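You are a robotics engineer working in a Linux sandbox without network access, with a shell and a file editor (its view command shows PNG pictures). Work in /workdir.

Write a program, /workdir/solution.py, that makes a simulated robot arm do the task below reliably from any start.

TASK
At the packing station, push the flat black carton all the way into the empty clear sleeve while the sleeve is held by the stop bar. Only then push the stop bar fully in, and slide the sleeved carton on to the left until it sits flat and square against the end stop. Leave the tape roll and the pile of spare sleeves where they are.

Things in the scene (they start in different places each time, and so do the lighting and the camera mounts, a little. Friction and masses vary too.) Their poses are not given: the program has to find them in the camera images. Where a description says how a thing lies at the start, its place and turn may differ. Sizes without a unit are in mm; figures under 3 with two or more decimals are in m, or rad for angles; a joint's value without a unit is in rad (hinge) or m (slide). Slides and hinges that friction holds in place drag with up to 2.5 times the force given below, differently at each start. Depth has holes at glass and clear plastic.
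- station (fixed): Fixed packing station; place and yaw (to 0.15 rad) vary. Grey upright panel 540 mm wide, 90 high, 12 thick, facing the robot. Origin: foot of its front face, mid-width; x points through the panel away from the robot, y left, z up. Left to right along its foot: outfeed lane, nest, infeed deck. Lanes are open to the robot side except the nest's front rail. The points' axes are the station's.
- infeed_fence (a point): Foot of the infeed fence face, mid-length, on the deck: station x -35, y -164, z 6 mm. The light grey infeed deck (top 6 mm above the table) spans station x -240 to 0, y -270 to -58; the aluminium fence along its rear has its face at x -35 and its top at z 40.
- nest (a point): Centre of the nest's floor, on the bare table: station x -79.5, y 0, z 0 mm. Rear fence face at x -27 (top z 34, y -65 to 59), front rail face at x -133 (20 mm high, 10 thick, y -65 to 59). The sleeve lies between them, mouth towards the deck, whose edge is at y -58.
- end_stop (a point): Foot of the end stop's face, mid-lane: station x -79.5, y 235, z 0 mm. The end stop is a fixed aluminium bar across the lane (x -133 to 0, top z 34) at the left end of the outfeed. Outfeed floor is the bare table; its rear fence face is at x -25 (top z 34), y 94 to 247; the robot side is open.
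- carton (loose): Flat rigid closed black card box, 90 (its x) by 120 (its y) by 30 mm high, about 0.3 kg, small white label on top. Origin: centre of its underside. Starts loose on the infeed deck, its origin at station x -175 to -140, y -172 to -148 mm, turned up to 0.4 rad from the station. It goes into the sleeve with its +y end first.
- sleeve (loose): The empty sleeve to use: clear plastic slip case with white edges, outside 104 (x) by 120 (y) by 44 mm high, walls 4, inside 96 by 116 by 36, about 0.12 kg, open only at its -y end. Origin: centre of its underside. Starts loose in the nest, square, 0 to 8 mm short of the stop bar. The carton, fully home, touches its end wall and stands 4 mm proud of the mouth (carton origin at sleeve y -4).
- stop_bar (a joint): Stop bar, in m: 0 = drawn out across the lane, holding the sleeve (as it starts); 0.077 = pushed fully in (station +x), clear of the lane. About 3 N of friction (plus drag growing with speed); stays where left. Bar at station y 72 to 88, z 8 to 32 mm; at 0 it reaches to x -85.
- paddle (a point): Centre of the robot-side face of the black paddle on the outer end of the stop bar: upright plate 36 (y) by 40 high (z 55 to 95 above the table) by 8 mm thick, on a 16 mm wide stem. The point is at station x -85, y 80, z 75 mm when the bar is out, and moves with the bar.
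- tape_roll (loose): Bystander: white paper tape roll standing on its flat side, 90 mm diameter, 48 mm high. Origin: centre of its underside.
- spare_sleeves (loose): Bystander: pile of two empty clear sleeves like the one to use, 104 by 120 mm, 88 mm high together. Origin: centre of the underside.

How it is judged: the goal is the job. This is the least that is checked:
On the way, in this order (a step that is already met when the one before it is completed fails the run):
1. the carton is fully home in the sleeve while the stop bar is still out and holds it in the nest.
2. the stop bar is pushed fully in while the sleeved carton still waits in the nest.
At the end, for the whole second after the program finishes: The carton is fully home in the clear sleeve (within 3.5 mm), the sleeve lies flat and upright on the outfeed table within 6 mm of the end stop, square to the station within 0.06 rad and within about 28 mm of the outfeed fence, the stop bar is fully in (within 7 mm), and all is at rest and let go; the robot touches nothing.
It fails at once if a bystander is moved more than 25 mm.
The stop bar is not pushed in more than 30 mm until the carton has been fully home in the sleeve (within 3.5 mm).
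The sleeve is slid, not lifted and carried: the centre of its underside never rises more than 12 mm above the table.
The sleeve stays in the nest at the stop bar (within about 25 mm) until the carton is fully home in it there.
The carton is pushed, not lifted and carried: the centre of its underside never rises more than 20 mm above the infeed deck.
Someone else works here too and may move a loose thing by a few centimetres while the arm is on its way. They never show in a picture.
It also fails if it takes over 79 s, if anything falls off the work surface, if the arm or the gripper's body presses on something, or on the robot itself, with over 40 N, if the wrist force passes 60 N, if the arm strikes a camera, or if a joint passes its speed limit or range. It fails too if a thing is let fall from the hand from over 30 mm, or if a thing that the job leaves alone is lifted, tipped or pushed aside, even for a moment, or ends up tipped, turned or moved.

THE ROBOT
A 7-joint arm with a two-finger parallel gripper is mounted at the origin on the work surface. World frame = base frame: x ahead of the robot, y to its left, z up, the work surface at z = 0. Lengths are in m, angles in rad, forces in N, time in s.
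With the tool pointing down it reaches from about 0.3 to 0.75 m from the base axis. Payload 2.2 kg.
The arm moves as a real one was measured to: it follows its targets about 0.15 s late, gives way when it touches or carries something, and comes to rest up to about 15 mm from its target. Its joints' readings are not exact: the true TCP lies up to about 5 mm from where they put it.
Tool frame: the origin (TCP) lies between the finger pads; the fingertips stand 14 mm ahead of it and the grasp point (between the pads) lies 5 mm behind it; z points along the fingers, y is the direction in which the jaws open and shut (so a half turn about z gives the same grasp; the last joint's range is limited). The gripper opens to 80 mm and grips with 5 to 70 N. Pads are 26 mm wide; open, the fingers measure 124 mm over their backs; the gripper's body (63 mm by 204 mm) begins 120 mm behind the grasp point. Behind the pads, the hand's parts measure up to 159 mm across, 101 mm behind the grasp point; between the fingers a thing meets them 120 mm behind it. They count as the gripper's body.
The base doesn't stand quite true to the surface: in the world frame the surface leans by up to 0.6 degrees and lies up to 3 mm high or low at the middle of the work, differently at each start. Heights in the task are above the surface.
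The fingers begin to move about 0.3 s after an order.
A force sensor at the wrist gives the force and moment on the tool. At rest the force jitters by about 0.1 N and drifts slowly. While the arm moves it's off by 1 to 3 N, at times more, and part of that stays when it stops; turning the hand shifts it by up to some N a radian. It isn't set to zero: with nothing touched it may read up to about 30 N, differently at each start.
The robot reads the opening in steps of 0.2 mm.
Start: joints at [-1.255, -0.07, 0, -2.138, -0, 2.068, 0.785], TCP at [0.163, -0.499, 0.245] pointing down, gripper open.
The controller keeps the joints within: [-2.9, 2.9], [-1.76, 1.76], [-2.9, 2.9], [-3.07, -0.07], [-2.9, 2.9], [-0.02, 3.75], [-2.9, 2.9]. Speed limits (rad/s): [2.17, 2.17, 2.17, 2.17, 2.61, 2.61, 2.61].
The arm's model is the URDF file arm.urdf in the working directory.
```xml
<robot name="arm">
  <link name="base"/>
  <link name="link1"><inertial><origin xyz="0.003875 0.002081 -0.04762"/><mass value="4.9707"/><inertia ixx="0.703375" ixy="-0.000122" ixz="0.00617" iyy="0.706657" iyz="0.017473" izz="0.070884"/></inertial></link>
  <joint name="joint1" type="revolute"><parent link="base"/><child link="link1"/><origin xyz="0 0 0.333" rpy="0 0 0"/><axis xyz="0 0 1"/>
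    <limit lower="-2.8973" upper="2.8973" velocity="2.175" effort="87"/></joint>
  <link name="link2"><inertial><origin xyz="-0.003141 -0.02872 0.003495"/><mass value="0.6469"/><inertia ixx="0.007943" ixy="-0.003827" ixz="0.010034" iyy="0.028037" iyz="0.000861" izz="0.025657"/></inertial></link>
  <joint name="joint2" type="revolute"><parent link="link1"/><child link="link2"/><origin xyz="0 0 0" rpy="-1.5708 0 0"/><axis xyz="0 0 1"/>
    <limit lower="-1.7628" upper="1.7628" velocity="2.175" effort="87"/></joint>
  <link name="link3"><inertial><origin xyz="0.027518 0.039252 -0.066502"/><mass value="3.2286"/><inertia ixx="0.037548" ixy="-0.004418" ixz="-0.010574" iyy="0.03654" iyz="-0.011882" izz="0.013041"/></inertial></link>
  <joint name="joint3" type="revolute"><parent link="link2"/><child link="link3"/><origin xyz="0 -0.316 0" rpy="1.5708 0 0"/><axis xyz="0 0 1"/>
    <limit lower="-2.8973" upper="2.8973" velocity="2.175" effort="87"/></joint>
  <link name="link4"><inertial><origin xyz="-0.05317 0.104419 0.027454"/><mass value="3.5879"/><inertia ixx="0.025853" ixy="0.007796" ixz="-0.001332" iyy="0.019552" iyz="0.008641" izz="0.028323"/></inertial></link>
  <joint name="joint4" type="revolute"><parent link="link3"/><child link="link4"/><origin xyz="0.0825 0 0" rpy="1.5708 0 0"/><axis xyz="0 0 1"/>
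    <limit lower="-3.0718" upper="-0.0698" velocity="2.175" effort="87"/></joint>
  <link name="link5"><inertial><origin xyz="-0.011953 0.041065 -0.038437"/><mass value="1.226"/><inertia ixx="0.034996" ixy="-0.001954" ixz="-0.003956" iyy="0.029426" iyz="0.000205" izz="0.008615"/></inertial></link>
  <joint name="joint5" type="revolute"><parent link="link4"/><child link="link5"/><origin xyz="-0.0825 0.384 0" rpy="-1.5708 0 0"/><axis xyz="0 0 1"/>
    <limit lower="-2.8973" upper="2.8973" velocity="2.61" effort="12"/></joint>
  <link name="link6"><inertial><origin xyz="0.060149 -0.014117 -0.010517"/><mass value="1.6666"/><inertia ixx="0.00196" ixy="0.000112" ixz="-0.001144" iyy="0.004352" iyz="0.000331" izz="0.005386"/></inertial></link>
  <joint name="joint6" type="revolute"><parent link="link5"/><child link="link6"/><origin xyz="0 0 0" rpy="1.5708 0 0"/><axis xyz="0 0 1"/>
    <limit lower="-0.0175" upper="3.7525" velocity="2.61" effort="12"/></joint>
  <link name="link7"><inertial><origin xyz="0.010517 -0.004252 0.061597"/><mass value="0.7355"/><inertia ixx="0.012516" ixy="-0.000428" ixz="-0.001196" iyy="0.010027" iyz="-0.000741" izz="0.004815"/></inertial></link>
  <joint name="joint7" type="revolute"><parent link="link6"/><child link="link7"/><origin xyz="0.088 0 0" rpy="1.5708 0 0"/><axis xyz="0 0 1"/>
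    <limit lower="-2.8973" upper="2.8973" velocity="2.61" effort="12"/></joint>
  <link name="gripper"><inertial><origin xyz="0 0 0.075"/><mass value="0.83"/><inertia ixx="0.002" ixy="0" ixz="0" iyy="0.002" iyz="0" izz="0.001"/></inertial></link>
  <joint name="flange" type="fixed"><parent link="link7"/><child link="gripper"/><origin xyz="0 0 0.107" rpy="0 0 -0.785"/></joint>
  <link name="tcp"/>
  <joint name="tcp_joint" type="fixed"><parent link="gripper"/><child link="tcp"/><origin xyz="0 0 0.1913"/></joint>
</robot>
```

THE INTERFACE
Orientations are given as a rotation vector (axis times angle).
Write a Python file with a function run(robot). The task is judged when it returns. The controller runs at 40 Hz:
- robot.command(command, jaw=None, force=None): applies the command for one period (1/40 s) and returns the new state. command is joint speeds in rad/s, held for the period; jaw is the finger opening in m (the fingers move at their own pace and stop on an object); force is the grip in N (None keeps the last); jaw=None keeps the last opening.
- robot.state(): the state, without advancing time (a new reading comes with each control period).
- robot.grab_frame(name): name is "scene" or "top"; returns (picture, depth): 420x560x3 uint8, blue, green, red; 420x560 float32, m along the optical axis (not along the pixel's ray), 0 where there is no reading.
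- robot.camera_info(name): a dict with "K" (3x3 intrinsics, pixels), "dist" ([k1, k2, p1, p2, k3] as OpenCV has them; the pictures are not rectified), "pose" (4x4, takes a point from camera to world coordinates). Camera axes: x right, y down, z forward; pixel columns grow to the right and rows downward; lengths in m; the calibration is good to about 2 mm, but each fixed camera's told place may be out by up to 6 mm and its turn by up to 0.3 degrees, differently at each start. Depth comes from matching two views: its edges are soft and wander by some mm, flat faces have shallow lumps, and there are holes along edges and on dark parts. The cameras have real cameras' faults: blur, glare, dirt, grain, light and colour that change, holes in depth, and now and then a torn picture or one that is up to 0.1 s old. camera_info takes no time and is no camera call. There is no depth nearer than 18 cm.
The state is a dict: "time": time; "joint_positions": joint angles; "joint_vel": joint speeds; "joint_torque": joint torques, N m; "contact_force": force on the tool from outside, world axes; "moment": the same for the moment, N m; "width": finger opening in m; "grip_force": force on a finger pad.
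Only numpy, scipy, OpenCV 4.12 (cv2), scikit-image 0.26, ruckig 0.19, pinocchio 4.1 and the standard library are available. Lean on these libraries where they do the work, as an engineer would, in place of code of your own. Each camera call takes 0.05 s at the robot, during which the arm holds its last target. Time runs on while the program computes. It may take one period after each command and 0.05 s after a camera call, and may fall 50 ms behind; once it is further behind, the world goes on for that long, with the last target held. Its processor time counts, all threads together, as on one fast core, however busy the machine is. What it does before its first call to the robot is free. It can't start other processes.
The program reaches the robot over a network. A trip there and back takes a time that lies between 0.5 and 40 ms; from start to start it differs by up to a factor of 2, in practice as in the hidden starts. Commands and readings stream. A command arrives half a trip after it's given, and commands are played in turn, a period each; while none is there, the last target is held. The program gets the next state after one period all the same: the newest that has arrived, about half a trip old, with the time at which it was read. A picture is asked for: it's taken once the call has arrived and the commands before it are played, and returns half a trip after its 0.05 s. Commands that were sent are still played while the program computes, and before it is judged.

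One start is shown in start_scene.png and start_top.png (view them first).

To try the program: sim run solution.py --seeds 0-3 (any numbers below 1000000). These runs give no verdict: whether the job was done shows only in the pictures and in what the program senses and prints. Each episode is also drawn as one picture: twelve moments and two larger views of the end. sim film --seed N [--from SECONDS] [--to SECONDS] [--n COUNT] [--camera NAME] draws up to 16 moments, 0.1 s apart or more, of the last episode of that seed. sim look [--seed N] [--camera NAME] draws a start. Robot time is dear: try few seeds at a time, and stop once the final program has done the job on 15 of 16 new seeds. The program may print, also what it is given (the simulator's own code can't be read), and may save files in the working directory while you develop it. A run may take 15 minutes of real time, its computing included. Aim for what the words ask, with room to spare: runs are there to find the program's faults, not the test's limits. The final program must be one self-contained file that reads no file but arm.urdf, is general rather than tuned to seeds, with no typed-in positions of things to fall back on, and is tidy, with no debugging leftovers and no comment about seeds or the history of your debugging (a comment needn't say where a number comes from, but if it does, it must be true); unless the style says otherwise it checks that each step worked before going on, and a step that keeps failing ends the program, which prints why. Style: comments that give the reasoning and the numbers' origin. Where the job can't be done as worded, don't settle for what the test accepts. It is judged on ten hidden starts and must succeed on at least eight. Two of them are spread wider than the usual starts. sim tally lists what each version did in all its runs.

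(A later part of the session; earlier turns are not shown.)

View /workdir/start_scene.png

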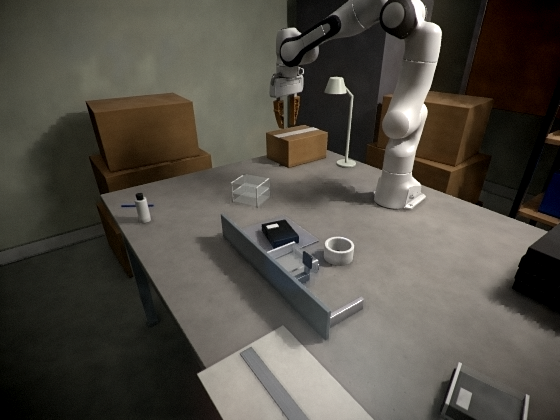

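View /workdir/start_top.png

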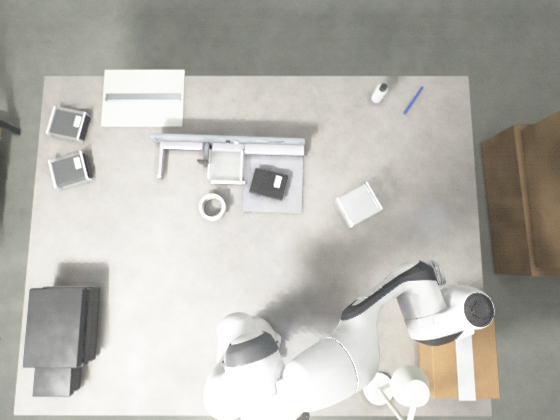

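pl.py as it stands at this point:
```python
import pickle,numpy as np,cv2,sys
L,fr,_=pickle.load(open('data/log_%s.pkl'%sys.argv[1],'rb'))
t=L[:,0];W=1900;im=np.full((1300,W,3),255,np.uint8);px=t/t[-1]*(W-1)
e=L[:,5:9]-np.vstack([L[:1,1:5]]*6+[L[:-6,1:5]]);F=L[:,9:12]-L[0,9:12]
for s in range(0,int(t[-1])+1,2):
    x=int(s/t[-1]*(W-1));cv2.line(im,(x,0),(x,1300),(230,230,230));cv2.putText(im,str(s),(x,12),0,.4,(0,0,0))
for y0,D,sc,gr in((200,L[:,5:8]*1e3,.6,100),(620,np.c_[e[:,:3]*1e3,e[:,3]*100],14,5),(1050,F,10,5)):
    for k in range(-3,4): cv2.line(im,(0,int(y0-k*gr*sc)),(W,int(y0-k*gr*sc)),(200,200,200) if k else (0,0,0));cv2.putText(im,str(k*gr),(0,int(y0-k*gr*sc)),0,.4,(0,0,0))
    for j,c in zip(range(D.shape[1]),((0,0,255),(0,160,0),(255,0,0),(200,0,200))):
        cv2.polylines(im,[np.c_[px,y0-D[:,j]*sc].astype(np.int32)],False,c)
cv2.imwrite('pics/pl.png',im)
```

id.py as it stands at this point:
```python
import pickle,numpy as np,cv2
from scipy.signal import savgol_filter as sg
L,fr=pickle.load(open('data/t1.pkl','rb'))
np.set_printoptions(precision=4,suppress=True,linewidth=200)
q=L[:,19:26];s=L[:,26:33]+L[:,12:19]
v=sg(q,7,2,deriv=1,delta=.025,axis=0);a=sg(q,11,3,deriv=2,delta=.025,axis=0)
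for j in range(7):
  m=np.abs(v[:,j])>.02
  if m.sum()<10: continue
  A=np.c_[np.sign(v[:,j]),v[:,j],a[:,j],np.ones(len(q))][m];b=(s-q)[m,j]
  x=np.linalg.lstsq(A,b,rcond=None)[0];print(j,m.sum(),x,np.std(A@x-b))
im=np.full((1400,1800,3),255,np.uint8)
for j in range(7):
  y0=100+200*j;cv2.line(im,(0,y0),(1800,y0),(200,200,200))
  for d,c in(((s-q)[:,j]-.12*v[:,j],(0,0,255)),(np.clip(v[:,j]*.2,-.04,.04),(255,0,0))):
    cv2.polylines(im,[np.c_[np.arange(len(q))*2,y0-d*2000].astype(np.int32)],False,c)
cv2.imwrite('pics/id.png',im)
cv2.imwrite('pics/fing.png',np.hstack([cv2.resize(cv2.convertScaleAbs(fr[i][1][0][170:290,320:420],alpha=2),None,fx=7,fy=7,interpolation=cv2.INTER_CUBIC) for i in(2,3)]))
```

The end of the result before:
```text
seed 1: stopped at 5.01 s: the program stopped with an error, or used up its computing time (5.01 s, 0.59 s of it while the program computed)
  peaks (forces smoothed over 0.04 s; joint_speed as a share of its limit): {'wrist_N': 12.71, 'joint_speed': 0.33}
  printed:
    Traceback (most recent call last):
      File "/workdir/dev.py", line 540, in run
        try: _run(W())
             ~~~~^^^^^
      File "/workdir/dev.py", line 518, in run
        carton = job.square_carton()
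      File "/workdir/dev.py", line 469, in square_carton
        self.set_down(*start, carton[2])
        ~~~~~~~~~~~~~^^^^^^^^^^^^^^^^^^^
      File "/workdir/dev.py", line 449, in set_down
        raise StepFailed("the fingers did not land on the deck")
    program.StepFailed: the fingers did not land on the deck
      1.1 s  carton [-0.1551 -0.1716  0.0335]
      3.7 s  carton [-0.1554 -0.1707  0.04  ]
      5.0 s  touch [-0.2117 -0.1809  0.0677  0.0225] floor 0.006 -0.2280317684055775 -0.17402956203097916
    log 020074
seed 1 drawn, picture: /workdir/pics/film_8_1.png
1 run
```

```bash
cd /workdir; python3 pl.py 020074; python3 -c "
import pickle,numpy as np
np.set_printoptions(precision=1,suppress=True,linewidth=200)
L=pickle.load(open('data/log_020074.pkl','rb'))[0]
for r in L[-50::2]: print('%.2f'%r[0],r[1:4]*1e3,r[5:9]*1e3,r[9:12],(r[33:40]-r[19:26])*1e3)"
```

View /workdir/pics/pl.png

View /workdir/pics/film_8_1.png

```text
3.62 [-228. -174.  130.] [-225.6 -185.4  135.1   28.7] [ 2.3 -4.4 -1.1] [ -5.4 -19.5  15.3 -38.5  27.   -2.  -25.7]
3.67 [-228. -174.  130.] [-228.2 -188.1  134.6   24.9] [ 0.7 -5.  -0.8] [ 15.9 -14.8  22.7 -39.2  26.4  -1.6 -17.9]
3.88 [-228. -174.  130.] [-233.  -160.3  121.6   66.9] [ 1.  -0.3 -3.2] [  8.5 -12.1  -1.   -6.8  18.4  -0.8 -11.8]
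3.93 [-228.  -174.   129.6] [-231.8 -156.1  121.1   75.3] [ 1.  -0.1 -3.4] [-27.1  -5.2 -40.8  33.2   2.4  10.   -9.6]
3.98 [-228.  -174.   128.4] [-230.9 -156.2  121.9   75.6] [ 0.8  4.9 -5.5] [-38.1   5.3 -49.1  39.8  -2.3  20.5  -8.3]
4.03 [-228.  -174.   125.5] [-228.6 -165.3  125.9   60.4] [ 2.4  3.8 -4.3] [-37.2  13.7 -38.1  27.6  -4.1  26.4  -7.4]
4.08 [-228.  -174.   120.7] [-227.5 -181.6  131.8   32.7] [ 2.5 -2.2 -1.3] [-23.9  23.2   3.3 -14.3  -4.8  34.4  -5.3]
4.13 [-228. -174.  114.] [-229.8 -197.4  135.8    9. ] [ 2.2 -7.1  2.3] [  8.9  36.2  40.8 -44.8  -5.2  51.7   3.9]
4.18 [-228.  -174.   105.8] [-235.  -204.   133.8    0.5] [ -0.6 -10.3   2.5] [ 42.   51.2  58.5 -56.2  -5.4  75.9  18.3]
4.23 [-228.  -174.    96.6] [-239.7 -197.1  125.1   10.3] [ -1.5 -10.2   0.1] [ 52.7  63.4  54.5 -49.1  -5.6 104.   26.8]
4.28 [-228.  -174.    87.3] [-240.4 -179.9  112.1   38.6] [-0.6 -5.  -1.8] [ 43.5  69.3  28.4 -30.   -5.8 121.6  28.1]
4.33 [-228.  -174.    78.3] [-236.8 -159.4   97.8   67.1] [ 0.4 -0.7 -2.1] [ 16.5  67.1 -15.7  -7.9  -5.9 119.3  14.9]
4.38 [-228.  -174.    70.4] [-231.1 -143.5   85.    84.9] [ 2.3  4.9 -3.1] [-33.3  58.2 -57.3  24.4  -6.  101.1  -9.1]
4.43 [-228. -174.   64.] [-226.1 -139.1   75.4   84.8] [ 3.   8.2 -4.8] [-64.1  45.8 -70.4  37.5  -6.2  76.3 -37.6]
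4.48 [-228.  -174.    59.7] [-223.1 -150.8   70.1   63.7] [ 3.6  6.5 -4.3] [-68.5  34.  -55.3  34.3  -6.4  48.7 -50.2]
4.53 [-228.  -174.    57.2] [-224.  -174.8   68.7   30.3] [ 4.  -0.4 -2.5] [-50.3  24.6  -9.8  17.   -6.5  23.6 -42.5]
4.58 [-228.  -174.    56.2] [-229.  -200.7   69.     4.2] [ 1.4 -8.3 -0.6] [-13.6  11.9  47.6 -22.1  -6.7 -10.8  -4.3]
4.63 [-228. -174.   56.] [-235.4 -217.    68.    -6.6] [  0.4 -13.7   0.9] [ 44.3  -3.5  77.8 -46.4  -6.9 -13.8  40. ]
4.68 [-228. -174.   56.] [-239.9 -215.3   63.5   -0.4] [ -2.8 -15.3  -0.9] [ 75.4 -10.7  76.6 -48.   -7.1  13.5  64.6]
4.73 [-228. -174.   56.] [-239.4 -195.9   56.7   27.1] [-1.  -9.3 -1.5] [ 75.1 -15.5  45.5 -32.3  -7.3  34.4  66.3]
4.78 [-228. -174.   56.] [-233.7 -167.4   51.2   58.9] [-0.1 -2.6 -5.1] [ 47.4 -21.5 -11.5  -7.6  -7.5  41.4  40.7]
4.83 [-228. -174.   56.] [-224.6 -141.9   49.4   82. ] [ 1.7  5.4 -4. ] [ -8.4 -25.5 -68.   20.1  -7.7  37.2  -4.1]
4.88 [-228. -174.   56.] [-214.8 -130.2   51.5   87.8] [ 3.4  9.8 -4.6] [-66.  -26.  -89.9  26.6  -8.   16.3 -55.1]
4.93 [-228.  -174.    55.6] [-207.7 -138.4   57.3   72.8] [ 4.6  9.5 -3.5] [-90.8 -13.9 -77.2  15.7  -8.2 -29.2 -76.9]
4.98 [-228.  -174.    54.4] [-208.1 -164.6   64.8   39.3] [4.6 1.6 1.1] [-81.2   7.  -33.3 -21.6  -8.3 -40.8 -69.3]
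```

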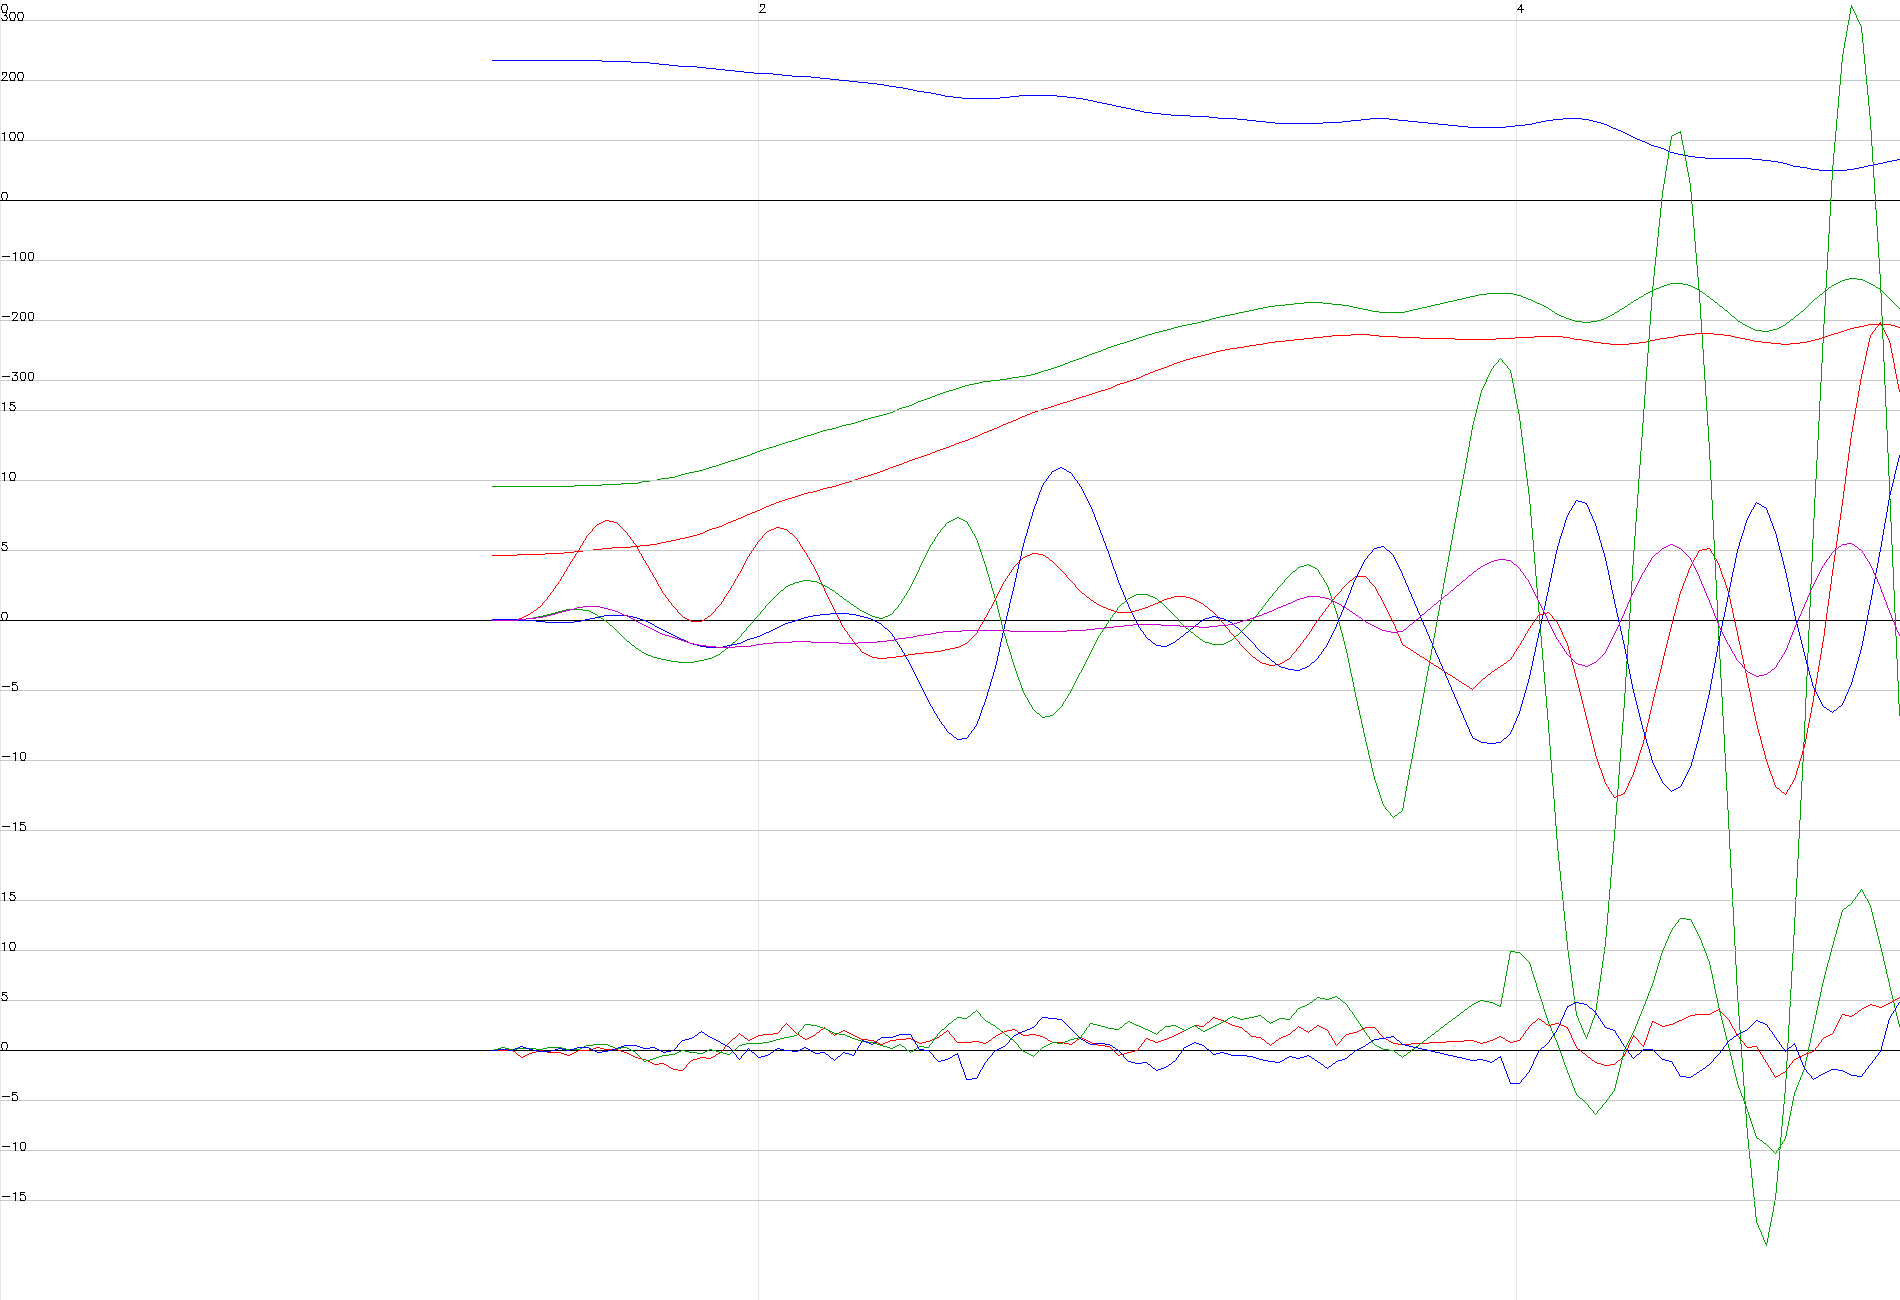

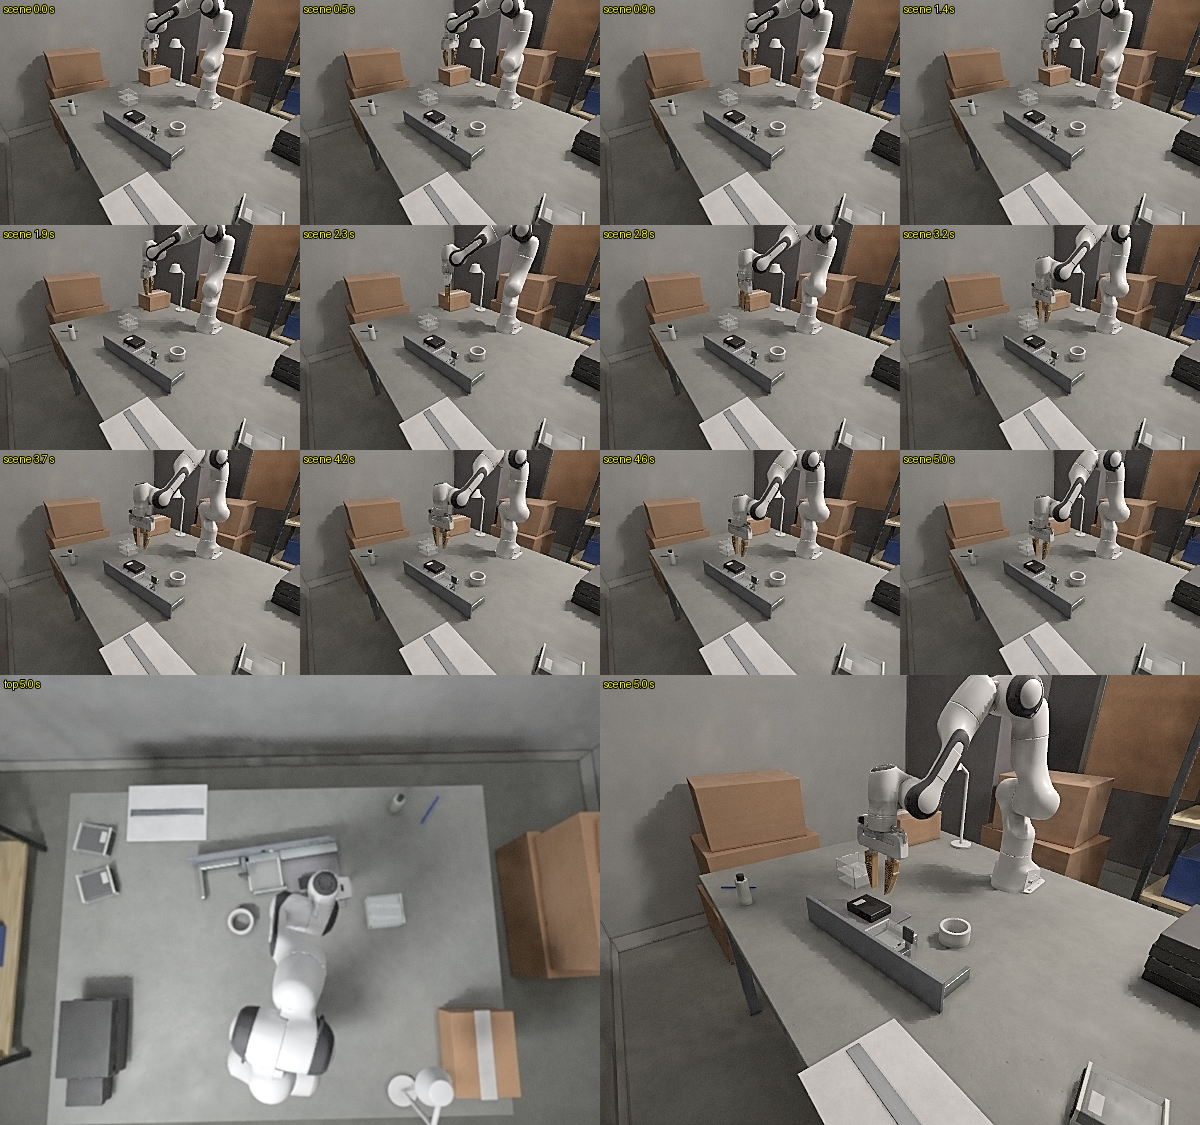

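```bash
cd /workdir; cat > id2.py <<'E'
import pickle,numpy as np,pinocchio as pin
from scipy.optimize import least_squares
np.set_printoptions(precision=3,suppress=True,linewidth=200)
m=pin.buildModelFromUrdf('arm.urdf');d=m.createData();tcp=m.getFrameId('tcp');fl=m.getFrameId('gripper')
L1=pickle.load(open('data/t1.pkl','rb'))[0];L2=pickle.load(open('data/log_020074.pkl','rb'))[0]
logs=[(L1[:,0],L1[:,19:26],L1[:,26:33]+L1[:,12:19]),(L2[:,0],L2[:,19:26],L2[:,33:40])]
logs[0]=tuple(x[:760] for x in logs[0])
H=.0125
def prep(t,q,s):
    T=np.arange(t[0],t[-1],H);Q=np.array([np.interp(T,t,x) for x in q.T]).T
    M=[];J=[]
    for x in Q:
        A=pin.crba(m,d,x);M.append(np.triu(A)+np.triu(A,1).T);J.append(pin.computeFrameJacobian(m,d,x,fl,pin.LOCAL_WORLD_ALIGNED).copy())
    return t,s,T,Q,np.array(M),np.array(J)
P=[prep(*l) for l in logs]
def unpack(p):
    p=np.exp(p);return p[:,0:7],p[:,7:14],p[:,14:21],np.repeat(p[:,21:23],3,1),np.repeat(p[:,23:25],3,1),p[:,25],p[:,26]
def sim(p,D):
    t,s,T,Q,M,J=D;kq,kd,f,kx,dx,arm,dl=unpack(p);n=len(p)
    S=np.array([[np.interp(T-a+.03,t,x) for x in s.T] for a in dl])
    q=np.tile(Q[0],(n,1));v=np.zeros((n,7));out=[];I=np.eye(7)
    for i in range(len(T)):
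        out.append(q)
        K=kq[:,:,None]*I+(J[i].T*kx[:,None,:])@J[i];B=kd[:,:,None]*I+(J[i].T*dx[:,None,:])@J[i];Mi=M[i]+arm[:,None,None]*I
        rhs=(Mi@v[...,None]+H*K@(S[:,:,i]-q)[...,None]);vn=v
        for _ in range(3):
            vn=np.linalg.solve(Mi+H*B+H*(f/np.sqrt(vn**2+.003**2))[:,:,None]*I,rhs)[...,0]
        v=vn;q=q+H*v
    return (np.array(out)-Q[:,None])[::4].transpose(1,0,2).reshape(n,-1)
res=lambda p:np.hstack([sim(p,D) for D in P])
p0=np.log(np.r_[40,30,50,25,35,25,10, 4,6,5,5,3,2,1, 1,1,1,1,.7,.7,.3, 400,15,37,2,.1,.05])
F=lambda p:np.r_[res(p[None])[0],.003*(p-p0)]
def Jc(p):
    r=res(np.vstack([p,p+.01*np.eye(len(p))]));return np.vstack([((r[1:]-r[0])/.01).T,.003*np.eye(len(p))])
print(F(p0).std())
r=least_squares(F,p0,Jc,max_nfev=30);print(r.fun.std(),unpack(r.x[None]));np.save('data/fit.npy',r.x)
E
time python3 id2.py
```

```text
0.012103253035285868
0.00271193789263689 (array([[ 27.646,  15.621,  28.764,  17.386, 125.971,  21.598,   5.96 ]]), array([[3.996, 2.382, 3.269, 5.08 , 3.007, 1.983, 0.763]]), array([[ 0.708,  1.408,  0.567,  0.449, 10.329,  0.762,  0.243]]), array([[671.477, 671.477, 671.477,  11.349,  11.349,  11.349]]), array([[41.329, 41.329, 41.329,  1.692,  1.692,  1.692]]), array([0.034]), array([0.084]))

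real	0m4.530s
user	0m8.819s
sys	0m0.080s
```

```bash
cd /workdir; sed -i 's/\.003\*(p-p0)/.03*(p-p0)/; s/\.003\*np.eye/.03*np.eye/' id2.py; python3 id2.py
cat > tune.py <<'E'
import sys
exec(open('p_head.py').read()+open('p_see.py').read()+open('p_arm.py').read())
np.set_printoptions(precision=1,suppress=True,linewidth=200)
m=pin.buildModelFromUrdf('arm.urdf');d=m.createData();fl=m.getFrameId('gripper')
p=np.exp(np.load('data/fit.npy'));kq,kd,f,kx,dx,arm,dl=p[:7],p[7:14],p[14:21],np.repeat(p[21:23],3),np.repeat(p[23:25],3),p[25],p[26]
class R:
    def __init__(s,fs,nd):
        s.q=np.array([-1.255,-.07,0,-2.138,0,2.068,.785]);s.v=np.zeros(7);s.s=s.q.copy();s.buf=deque([s.q.copy()]*nd);s.f=f*fs;s.t=0
    def state(s): return dict(time=s.t,joint_positions=s.q.copy(),contact_force=np.zeros(3))
    def command(s,v,jaw=None):
        H=.0125;s.t+=.025
        A=pin.crba(m,d,s.q);M=np.triu(A)+np.triu(A,1).T+arm*np.eye(7);J=pin.computeFrameJacobian(m,d,s.q,fl,pin.LOCAL_WORLD_ALIGNED)
        K=np.diag(kq)+J.T*kx@J;B=np.diag(kd)+J.T*dx@J
        for _ in range(2):
            s.s=s.s+v*H;s.buf.append(s.s);tg=s.buf.popleft();rhs=M@s.v+H*K@(tg-s.q);vn=s.v
            for _ in range(3): vn=np.linalg.solve(M+H*B+H*np.diag(s.f/np.sqrt(vn**2+.003**2)),rhs)
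            s.v=vn;s.q=s.q+H*vn
        return s.state()
def trial(c,fs,nd):
    class A(Arm):
        def step(s,goal):
            s.goal=np.array(goal,float);q=s.solve(s.goal);v=(q-s.q_ref)/DT;s.q_ref=q
            e=s.history[0]-s.state['joint_positions'];s.history.append(q)
            s.trim=np.clip(s.trim+c['ki']*DT*e,-.06,.06)
            J=pin.computeFrameJacobian(m,d,q,fl,pin.LOCAL_WORLD_ALIGNED);K=np.diag(kq)+J.T*kx@J;B=np.diag(kd)+J.T*dx@J
            sg=np.tanh(v/c.get('v0',.01))
            if c.get('mem'): s.sg=sg=np.clip(getattr(s,'sg',0)+v*DT/c['mem'],-1,1)
            ld=DEAD_BAND*sg*c['ff'] if not c.get('mod') else np.linalg.solve(K,f*sg*c['ff']+c.get('b',0)*B@v)-c.get('b',0)*.12*v
            s.lead+=c.get('a',.4)*(ld-s.lead)
            sp=np.clip((q+s.lead+s.trim-s.q_sent)/DT,-1.6,1.6);s.q_sent+=sp*DT;s.state=s.robot.command(sp);log.append(s.pose())
    global LAG_STEPS
    LAG_STEPS=c.get('lag',7)
    log=[];a=A(R(fs,nd),m,planar(.64,.06,.05));out=[]
    def seg(g,sp,ax,h=.25):
        log.clear();a.move(g,sp);a.hold(h);E=(np.array(log)-g);out.append(np.abs(E[:,ax]).max()*1e3)
    for x,y,w,dv in((-.23,-.16,0,[.09,0,0,0]),(-.08,-.25,1.57,[0,.18,0,0]),(-.11,.08,0,[.09,0,0,0]),(-.08,-.08,1.57,[0,.18,0,0])):
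        a.travel([x,y,0,w]);a.move([x,y,.056,w],.2);a.hold(.2);seg([x,y,.018,w],.04,[0,1],0);a.move([x,y,.006,w],.025);a.relax();a.move([x,y,.016,w],.05);a.hold(.3)
        seg(np.array([x,y,.016,w])+dv,.05,[2,1 if dv[0] else 0])
    return out
for c in [dict(ki=2,ff=0),dict(ki=2,ff=1),dict(ki=2,ff=1,mod=1),dict(ki=2,ff=1,mod=1,b=1),dict(ki=2,ff=1,mod=1,b=1,lag=8),dict(ki=2,ff=1,mod=1,b=1,lag=9),dict(ki=1,ff=1,mod=1,b=1,lag=8),dict(ki=3,ff=1,mod=1,b=1,lag=8),dict(ki=2,ff=.8,mod=1,b=1,lag=8),dict(ki=2,ff=1,mod=1,b=1,lag=8,mem=.001),dict(ki=2,ff=1,mod=1,lag=9)]:
    print(c)
    for fs,nd in((1,4),(.7,6),(1.3,4)): print('   ',np.array(trial(c,fs,nd)))
E
python3 tune.py
```

```text
0.012103253035285868
0.0029570644577062402 (array([[32.404, 21.985, 41.044, 17.328, 21.447, 22.353,  7.818]]), array([[5.05 , 3.566, 4.353, 5.149, 3.015, 2.165, 1.033]]), array([[0.912, 1.376, 0.745, 0.529, 2.428, 0.81 , 0.29 ]]), array([[641.135, 641.135, 641.135,  13.758,  13.758,  13.758]]), array([[36.563, 36.563, 36.563,  2.107,  2.107,  2.107]]), array([0.061]), array([0.081]))
{'ki': 2, 'ff': 0}
    [4.9 8.4 4.1 4.  5.2 7.7 5.7 4.4]
    [5.9 6.5 4.8 3.2 6.8 5.8 6.9 2.8]
    [ 4.1 10.   4.4  4.6  3.2  9.3  4.7  5.1]
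{'ki': 2, 'ff': 1}
    [11.8  6.8 11.4  7.  14.2  7.7 13.7  4.1]
    [13.   6.9 11.9  8.8 13.3  7.8 13.2  3.6]
    [11.1  6.6 10.4  8.8 13.8  7.7 13.9  3.9]
{'ki': 2, 'ff': 1, 'mod': 1}
    [5.8 1.2 5.5 1.4 6.8 1.1 6.5 1.2]
    [6.4 2.8 5.1 2.3 6.2 2.5 6.4 2.4]
    [4.9 4.9 4.3 2.7 5.9 4.1 6.2 2.9]
{'ki': 2, 'ff': 1, 'mod': 1, 'b': 1}
    [3.9 1.7 4.3 1.6 5.  1.4 4.8 1.8]
    [4.7 2.8 5.1 2.5 5.2 2.6 5.5 2.6]
    [3.5 5.2 3.2 3.  5.2 4.8 5.1 3.3]
{'ki': 2, 'ff': 1, 'mod': 1, 'b': 1, 'lag': 8}
    [3.6 1.6 3.8 1.4 4.5 1.4 4.2 1.7]
    [4.1 2.5 4.6 2.2 4.5 2.3 4.8 2.3]
    [3.1 5.  2.8 2.8 3.7 4.6 4.2 3.2]
{'ki': 2, 'ff': 1, 'mod': 1, 'b': 1, 'lag': 9}
    [3.4 1.5 3.4 1.3 3.4 1.2 3.8 1.6]
    [4.  2.4 4.3 1.9 4.  2.2 4.4 2. ]
    [2.9 4.9 2.6 2.6 2.  4.5 3.4 3.2]
{'ki': 1, 'ff': 1, 'mod': 1, 'b': 1, 'lag': 8}
    [2.4 1.7 2.7 1.6 3.2 1.5 3.2 1.8]
    [2.7 1.8 3.9 1.7 3.7 1.7 4.  1.7]
    [2.  4.3 1.4 2.7 1.8 3.9 2.1 3.4]
{'ki': 3, 'ff': 1, 'mod': 1, 'b': 1, 'lag': 8}
    [5.5 1.4 4.8 1.7 4.8 1.  5.3 1.7]
    [6.8 3.4 5.8 2.7 5.7 3.1 5.8 2.5]
    [5.1 5.6 4.3 3.6 5.8 4.7 6.3 3.2]
{'ki': 2, 'ff': 0.8, 'mod': 1, 'b': 1, 'lag': 8}
    [3.5 3.6 3.3 2.3 4.6 3.2 4.4 2.6]
    [4.  1.9 4.6 1.8 4.9 1.8 4.9 1.8]
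    [3.2 6.4 3.  3.5 2.7 5.9 4.1 3.9]
{'ki': 2, 'ff': 1, 'mod': 1, 'b': 1, 'lag': 8, 'mem': 0.001}
    [4.1 3.7 4.9 3.6 4.6 3.8 4.9 4.2]
    [4.9 5.7 6.3 5.4 4.8 5.5 6.  5.7]
    [3.5 2.3 3.9 2.3 4.4 2.3 4.7 2.3]
{'ki': 2, 'ff': 1, 'mod': 1, 'lag': 9}
    [5.5 1.  5.5 1.5 4.7 0.9 6.2 1.2]
    [6.1 2.4 5.1 2.1 5.9 2.2 6.  2. ]
    [4.7 4.6 4.6 2.5 3.1 3.8 5.8 3. ]
```

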